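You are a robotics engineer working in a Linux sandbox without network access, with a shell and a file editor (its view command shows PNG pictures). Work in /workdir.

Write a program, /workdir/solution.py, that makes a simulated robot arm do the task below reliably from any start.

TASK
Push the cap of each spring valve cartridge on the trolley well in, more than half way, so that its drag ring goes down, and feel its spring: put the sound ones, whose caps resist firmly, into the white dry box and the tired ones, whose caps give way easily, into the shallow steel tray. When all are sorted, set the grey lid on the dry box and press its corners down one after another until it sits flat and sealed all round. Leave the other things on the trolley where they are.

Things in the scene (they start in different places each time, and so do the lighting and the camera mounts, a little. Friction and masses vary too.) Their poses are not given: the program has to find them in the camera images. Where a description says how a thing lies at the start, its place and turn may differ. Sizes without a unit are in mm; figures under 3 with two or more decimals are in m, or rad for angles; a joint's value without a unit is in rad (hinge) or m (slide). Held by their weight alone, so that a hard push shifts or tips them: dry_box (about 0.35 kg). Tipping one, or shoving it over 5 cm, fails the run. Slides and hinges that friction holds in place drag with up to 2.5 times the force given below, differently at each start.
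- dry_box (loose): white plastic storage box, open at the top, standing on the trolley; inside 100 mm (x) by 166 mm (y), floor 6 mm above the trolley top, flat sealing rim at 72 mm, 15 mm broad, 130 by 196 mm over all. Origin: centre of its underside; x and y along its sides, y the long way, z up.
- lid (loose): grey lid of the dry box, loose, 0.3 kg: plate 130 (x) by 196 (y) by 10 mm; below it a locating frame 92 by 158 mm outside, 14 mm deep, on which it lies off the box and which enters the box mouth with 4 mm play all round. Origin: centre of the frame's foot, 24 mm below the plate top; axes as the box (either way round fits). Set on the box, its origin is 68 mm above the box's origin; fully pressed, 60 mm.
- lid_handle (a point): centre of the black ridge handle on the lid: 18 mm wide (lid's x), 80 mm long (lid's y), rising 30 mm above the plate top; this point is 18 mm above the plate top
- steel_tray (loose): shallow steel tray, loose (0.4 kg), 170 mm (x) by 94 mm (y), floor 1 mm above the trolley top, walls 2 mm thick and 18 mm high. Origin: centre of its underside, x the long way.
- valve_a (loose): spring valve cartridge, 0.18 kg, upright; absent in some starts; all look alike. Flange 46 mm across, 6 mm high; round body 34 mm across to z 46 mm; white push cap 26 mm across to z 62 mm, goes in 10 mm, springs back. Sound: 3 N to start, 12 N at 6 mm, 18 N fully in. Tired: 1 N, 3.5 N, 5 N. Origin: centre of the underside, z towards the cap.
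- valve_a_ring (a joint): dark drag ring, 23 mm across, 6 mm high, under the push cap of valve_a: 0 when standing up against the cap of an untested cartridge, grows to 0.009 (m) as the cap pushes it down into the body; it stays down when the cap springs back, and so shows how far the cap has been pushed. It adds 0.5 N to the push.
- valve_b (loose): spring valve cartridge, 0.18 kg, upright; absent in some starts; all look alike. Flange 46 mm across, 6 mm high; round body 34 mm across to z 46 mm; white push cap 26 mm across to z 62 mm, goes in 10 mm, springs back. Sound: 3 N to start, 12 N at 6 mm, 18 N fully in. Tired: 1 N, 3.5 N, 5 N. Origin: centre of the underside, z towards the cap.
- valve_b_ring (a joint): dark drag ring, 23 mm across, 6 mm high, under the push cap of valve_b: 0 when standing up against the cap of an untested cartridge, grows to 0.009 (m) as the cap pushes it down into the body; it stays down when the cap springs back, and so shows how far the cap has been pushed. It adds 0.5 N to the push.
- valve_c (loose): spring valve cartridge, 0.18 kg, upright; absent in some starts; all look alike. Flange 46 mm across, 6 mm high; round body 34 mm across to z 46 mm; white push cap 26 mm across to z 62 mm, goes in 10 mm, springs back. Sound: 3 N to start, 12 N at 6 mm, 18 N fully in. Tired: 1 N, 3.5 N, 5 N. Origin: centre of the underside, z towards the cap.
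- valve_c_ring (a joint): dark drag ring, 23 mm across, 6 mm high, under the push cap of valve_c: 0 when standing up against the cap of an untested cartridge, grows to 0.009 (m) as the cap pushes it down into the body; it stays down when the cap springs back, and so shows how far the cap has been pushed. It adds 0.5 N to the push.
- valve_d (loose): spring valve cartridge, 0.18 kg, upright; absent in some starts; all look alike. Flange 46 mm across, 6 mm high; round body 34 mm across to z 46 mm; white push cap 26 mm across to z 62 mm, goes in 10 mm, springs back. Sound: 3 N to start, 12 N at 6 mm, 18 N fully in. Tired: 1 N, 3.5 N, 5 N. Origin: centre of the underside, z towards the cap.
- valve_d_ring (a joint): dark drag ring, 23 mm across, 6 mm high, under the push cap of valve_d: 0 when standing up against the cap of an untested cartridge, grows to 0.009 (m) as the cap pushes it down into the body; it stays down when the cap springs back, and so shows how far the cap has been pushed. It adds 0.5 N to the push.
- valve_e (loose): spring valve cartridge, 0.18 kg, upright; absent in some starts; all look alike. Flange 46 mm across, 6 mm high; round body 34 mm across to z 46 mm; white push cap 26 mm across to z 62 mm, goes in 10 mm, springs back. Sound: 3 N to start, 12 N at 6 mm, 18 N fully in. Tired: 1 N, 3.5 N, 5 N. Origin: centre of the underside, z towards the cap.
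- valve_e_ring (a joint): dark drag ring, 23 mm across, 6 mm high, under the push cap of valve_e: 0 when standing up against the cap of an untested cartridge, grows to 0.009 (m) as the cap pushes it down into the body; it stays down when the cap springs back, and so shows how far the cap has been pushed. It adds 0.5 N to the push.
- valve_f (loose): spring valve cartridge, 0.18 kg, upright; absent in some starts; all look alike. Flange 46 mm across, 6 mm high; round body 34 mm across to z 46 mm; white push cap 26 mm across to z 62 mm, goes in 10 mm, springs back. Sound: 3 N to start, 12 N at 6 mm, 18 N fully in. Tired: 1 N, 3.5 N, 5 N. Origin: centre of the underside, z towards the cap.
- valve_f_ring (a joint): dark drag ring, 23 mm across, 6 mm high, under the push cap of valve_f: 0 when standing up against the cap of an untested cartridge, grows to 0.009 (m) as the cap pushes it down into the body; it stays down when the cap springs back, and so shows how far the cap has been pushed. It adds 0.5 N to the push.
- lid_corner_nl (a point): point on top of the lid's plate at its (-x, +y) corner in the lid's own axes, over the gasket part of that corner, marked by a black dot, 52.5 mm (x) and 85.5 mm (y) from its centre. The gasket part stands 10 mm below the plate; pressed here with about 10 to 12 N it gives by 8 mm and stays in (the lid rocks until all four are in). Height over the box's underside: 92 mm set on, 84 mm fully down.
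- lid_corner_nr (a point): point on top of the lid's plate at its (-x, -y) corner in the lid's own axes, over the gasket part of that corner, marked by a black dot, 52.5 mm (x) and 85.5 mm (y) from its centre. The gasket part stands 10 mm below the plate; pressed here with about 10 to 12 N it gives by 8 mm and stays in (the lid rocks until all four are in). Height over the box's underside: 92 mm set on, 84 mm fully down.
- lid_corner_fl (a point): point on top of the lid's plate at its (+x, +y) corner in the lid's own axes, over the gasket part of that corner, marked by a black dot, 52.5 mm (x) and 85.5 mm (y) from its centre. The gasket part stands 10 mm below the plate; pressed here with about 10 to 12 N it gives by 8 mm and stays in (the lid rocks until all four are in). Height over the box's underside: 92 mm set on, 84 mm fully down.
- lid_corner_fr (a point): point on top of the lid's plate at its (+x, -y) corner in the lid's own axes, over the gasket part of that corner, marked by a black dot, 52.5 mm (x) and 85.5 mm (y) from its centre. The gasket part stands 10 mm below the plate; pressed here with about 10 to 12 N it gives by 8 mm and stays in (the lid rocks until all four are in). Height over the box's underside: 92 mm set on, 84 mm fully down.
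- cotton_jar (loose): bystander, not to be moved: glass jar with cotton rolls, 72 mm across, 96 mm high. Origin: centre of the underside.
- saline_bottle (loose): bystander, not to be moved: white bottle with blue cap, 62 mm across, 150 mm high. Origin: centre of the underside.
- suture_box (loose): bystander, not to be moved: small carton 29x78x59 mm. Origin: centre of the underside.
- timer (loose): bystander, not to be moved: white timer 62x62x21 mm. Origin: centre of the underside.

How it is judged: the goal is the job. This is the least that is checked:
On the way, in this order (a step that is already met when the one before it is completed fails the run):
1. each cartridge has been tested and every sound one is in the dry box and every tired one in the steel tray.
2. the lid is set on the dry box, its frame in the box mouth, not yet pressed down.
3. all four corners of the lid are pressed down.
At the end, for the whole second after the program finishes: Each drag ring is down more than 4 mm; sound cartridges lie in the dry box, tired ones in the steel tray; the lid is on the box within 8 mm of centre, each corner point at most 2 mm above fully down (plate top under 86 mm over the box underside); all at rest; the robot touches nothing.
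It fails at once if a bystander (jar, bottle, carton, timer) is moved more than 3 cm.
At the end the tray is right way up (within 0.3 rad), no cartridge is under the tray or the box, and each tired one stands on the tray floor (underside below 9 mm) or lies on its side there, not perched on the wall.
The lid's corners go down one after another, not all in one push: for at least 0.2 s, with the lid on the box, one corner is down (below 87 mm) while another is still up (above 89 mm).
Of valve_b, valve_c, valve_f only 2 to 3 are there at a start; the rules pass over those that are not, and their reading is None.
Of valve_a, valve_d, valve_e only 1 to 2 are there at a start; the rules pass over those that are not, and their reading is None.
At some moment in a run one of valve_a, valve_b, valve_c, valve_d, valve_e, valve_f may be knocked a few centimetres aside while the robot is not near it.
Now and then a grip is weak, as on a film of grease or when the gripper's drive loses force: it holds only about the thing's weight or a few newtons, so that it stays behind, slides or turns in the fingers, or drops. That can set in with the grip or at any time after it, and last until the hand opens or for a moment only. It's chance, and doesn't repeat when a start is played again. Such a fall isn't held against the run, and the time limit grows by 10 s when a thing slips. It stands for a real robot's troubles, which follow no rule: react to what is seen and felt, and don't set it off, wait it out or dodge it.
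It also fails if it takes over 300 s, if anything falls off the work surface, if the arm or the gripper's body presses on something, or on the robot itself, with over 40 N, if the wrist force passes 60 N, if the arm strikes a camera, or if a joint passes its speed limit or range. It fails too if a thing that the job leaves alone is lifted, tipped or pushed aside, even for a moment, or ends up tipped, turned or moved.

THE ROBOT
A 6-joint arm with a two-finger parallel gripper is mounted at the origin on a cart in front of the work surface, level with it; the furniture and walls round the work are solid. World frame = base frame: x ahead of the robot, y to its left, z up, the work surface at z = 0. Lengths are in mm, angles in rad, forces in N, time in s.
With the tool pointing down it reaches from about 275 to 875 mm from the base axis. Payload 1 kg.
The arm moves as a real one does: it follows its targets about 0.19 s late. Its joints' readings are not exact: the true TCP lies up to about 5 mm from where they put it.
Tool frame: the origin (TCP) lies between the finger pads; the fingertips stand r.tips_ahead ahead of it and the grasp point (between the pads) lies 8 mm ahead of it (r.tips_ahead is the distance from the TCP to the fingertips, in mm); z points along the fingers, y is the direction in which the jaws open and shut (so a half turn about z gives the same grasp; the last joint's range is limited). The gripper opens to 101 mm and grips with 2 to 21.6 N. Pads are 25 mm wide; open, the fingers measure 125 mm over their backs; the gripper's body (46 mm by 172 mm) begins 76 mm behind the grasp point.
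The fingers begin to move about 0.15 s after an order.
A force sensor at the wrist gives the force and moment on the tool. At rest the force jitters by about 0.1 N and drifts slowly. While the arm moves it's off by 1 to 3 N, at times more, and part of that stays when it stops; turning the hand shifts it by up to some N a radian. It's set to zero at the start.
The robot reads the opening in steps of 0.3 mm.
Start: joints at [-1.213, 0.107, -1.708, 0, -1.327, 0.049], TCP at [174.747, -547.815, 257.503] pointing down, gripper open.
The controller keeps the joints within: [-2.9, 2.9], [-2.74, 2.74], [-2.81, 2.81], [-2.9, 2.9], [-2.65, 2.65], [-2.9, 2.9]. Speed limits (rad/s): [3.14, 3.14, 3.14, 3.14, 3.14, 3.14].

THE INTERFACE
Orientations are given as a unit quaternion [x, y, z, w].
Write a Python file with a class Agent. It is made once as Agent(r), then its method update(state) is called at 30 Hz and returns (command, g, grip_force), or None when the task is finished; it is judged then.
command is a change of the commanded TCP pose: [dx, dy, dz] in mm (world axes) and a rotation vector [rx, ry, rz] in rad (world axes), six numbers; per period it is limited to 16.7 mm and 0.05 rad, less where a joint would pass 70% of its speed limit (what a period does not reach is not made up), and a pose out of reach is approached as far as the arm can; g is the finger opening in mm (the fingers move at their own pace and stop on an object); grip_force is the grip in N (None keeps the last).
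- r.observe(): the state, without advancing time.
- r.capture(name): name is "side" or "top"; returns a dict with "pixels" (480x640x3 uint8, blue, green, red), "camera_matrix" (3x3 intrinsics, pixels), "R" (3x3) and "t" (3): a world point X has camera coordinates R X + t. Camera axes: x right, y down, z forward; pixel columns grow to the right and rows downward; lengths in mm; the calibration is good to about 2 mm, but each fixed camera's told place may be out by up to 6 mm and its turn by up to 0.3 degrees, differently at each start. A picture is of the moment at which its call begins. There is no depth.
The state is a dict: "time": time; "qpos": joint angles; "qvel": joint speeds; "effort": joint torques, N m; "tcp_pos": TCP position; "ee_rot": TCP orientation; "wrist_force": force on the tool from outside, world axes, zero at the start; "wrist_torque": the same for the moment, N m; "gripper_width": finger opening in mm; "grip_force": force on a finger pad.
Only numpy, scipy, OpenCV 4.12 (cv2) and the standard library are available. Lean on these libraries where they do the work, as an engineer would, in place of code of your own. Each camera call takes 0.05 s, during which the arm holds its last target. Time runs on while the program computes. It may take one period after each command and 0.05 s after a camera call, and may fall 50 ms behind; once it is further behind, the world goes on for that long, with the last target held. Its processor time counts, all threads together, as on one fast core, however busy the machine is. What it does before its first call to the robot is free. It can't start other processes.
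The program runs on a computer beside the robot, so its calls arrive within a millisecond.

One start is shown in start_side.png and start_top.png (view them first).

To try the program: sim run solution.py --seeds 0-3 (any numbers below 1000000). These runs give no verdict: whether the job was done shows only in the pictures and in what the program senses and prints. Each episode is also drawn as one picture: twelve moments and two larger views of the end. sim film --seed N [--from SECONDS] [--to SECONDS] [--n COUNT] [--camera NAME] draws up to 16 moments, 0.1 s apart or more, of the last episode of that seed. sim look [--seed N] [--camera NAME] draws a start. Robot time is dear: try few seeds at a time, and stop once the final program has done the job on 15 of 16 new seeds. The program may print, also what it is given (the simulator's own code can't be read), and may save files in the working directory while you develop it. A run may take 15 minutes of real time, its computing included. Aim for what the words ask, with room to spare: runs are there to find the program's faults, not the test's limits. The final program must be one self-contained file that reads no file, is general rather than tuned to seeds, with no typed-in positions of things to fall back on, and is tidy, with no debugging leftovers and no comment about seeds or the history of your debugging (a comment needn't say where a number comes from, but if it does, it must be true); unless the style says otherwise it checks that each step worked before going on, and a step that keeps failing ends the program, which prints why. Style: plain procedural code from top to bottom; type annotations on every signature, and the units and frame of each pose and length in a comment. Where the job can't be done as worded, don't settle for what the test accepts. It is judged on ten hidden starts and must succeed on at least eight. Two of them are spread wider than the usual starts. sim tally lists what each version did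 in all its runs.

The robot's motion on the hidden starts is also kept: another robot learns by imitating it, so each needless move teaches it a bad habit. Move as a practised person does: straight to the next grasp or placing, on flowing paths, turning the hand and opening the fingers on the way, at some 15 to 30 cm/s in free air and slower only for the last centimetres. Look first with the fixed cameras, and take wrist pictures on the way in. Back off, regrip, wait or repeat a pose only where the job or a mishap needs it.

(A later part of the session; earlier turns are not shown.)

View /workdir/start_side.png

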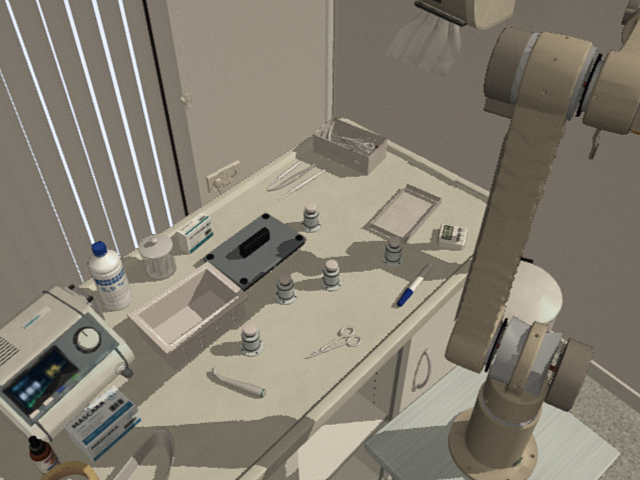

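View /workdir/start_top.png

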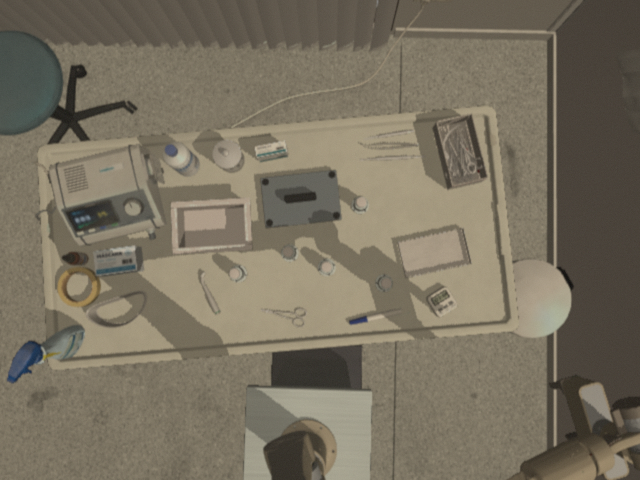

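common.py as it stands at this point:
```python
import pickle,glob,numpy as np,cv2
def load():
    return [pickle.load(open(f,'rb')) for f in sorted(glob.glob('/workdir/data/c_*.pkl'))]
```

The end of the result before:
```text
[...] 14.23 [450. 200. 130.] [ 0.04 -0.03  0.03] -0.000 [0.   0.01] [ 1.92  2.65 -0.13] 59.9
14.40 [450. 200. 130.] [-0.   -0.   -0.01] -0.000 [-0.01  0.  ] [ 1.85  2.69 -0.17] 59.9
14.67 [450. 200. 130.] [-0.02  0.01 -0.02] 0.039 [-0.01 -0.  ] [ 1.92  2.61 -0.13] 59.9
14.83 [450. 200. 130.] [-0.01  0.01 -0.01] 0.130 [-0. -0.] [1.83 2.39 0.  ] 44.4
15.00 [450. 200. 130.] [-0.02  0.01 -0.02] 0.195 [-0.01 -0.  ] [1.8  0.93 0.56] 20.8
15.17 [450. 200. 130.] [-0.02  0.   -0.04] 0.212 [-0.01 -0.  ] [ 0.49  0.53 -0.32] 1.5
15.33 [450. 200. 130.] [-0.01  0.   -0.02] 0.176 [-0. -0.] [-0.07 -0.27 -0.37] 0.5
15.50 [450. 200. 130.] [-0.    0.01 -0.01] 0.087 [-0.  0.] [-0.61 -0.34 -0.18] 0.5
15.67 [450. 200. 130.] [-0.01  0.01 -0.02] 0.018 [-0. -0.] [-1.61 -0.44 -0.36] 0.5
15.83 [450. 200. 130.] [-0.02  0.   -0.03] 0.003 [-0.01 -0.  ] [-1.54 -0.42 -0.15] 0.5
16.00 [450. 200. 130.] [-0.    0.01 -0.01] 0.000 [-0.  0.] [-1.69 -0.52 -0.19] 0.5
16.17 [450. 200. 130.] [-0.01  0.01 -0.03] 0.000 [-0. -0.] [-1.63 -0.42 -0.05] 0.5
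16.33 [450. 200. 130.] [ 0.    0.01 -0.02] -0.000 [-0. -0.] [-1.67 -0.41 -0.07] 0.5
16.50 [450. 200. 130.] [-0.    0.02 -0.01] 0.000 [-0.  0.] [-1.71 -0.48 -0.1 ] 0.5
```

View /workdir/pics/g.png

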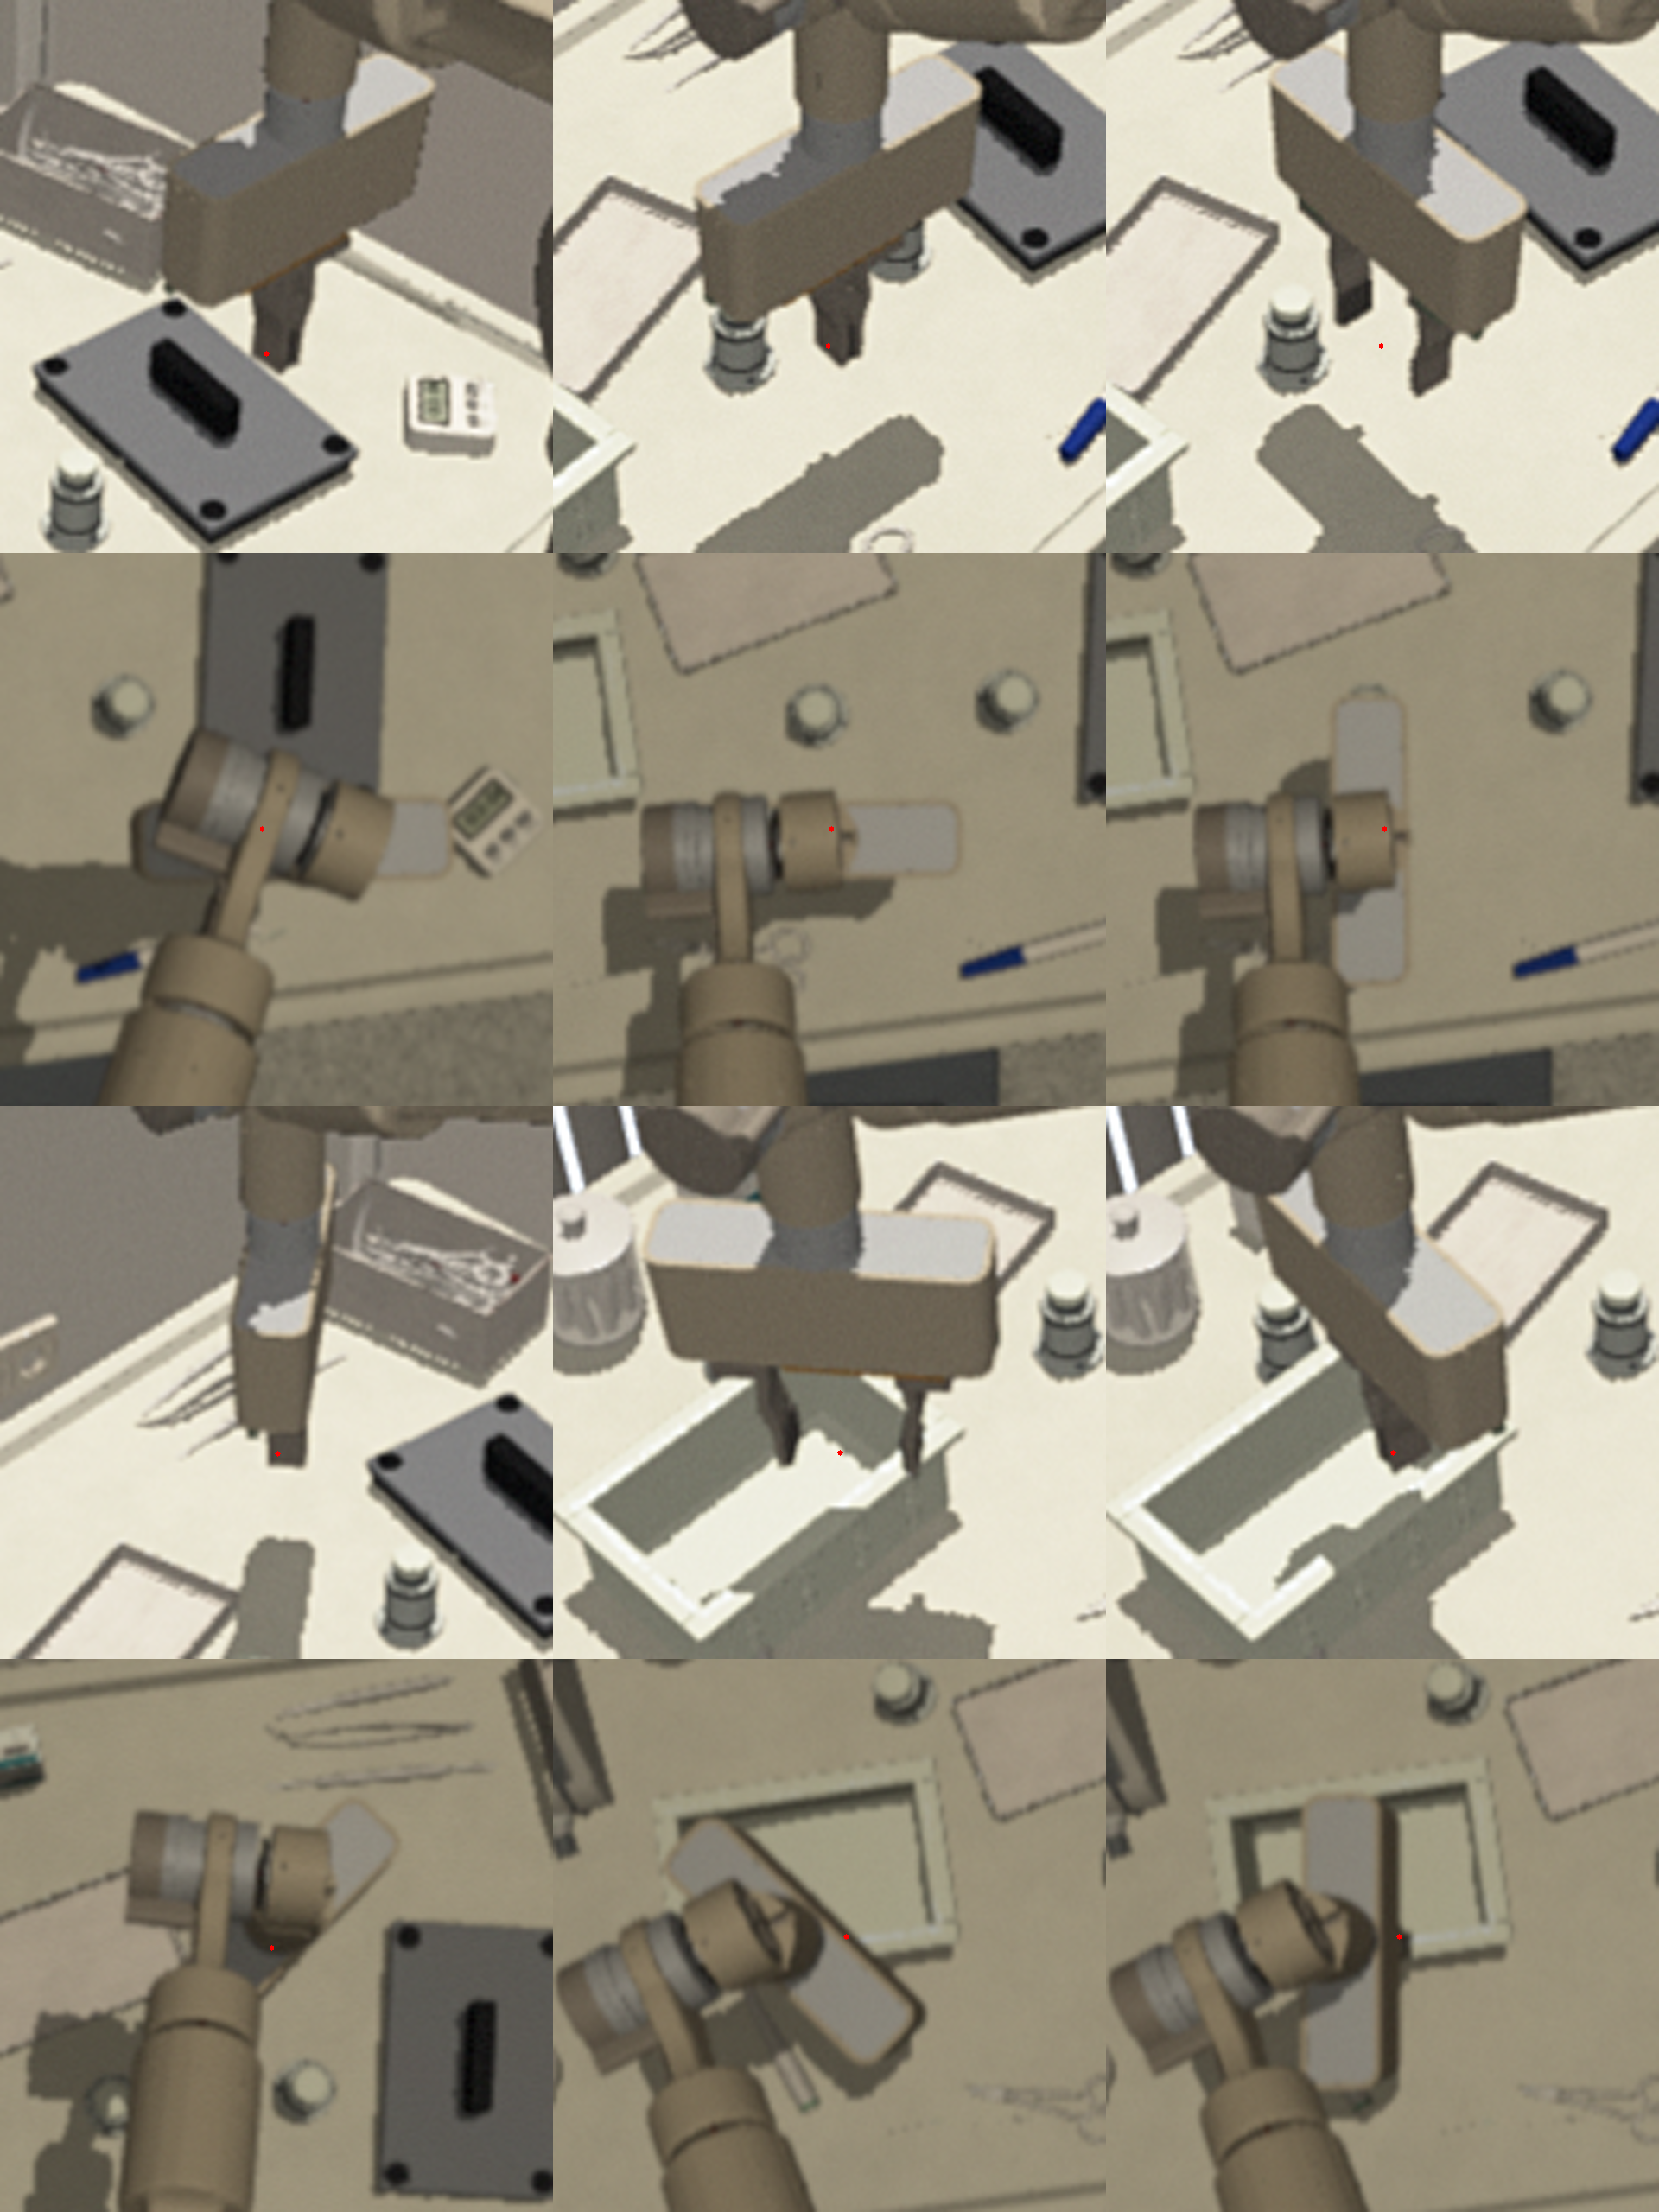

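```bash
cd /workdir; python3 -c "
from common import *
D=load()
L=[(3,280,317),(3,362,277),(11,279,337),(11,322,263),(7,257,338),(4,322,262),(1,271,346),(2,281,326)]
o=[]
for i,u,v in L:
  im=np.mean([c['pixels'] for c in D[i]['side']],0).astype(np.uint8)
  o.append(cv2.resize(im[v-24:v+24,u-18:u+18],None,fx=12,fy=12,interpolation=cv2.INTER_NEAREST))
cv2.imwrite('pics/z1.png',np.vstack([np.hstack(o[:4]),np.hstack(o[4:])]))
log,pics=pickle.load(open('data/ex1.pkl','rb'))
o=[]
for st,c in [pics[i] for i in (1,2,4,3)]:
    k=c['side'];u=k['camera_matrix']@(k['R']@(st['tcp_pos']+[0,0,70])+k['t']);u=(u[:2]/u[2]).astype(int)
    im=k['pixels'][u[1]-55:u[1]+55,u[0]-58:u[0]+58]
    o.append(cv2.resize((255*(im/255)**.6).astype(np.uint8),None,fx=8,fy=8,interpolation=cv2.INTER_CUBIC))
cv2.imwrite('pics/z2.png',np.vstack([np.hstack(o[:2]),np.hstack(o[2:])]))
"
```

View /workdir/pics/z1.png

View /workdir/pics/z2.png

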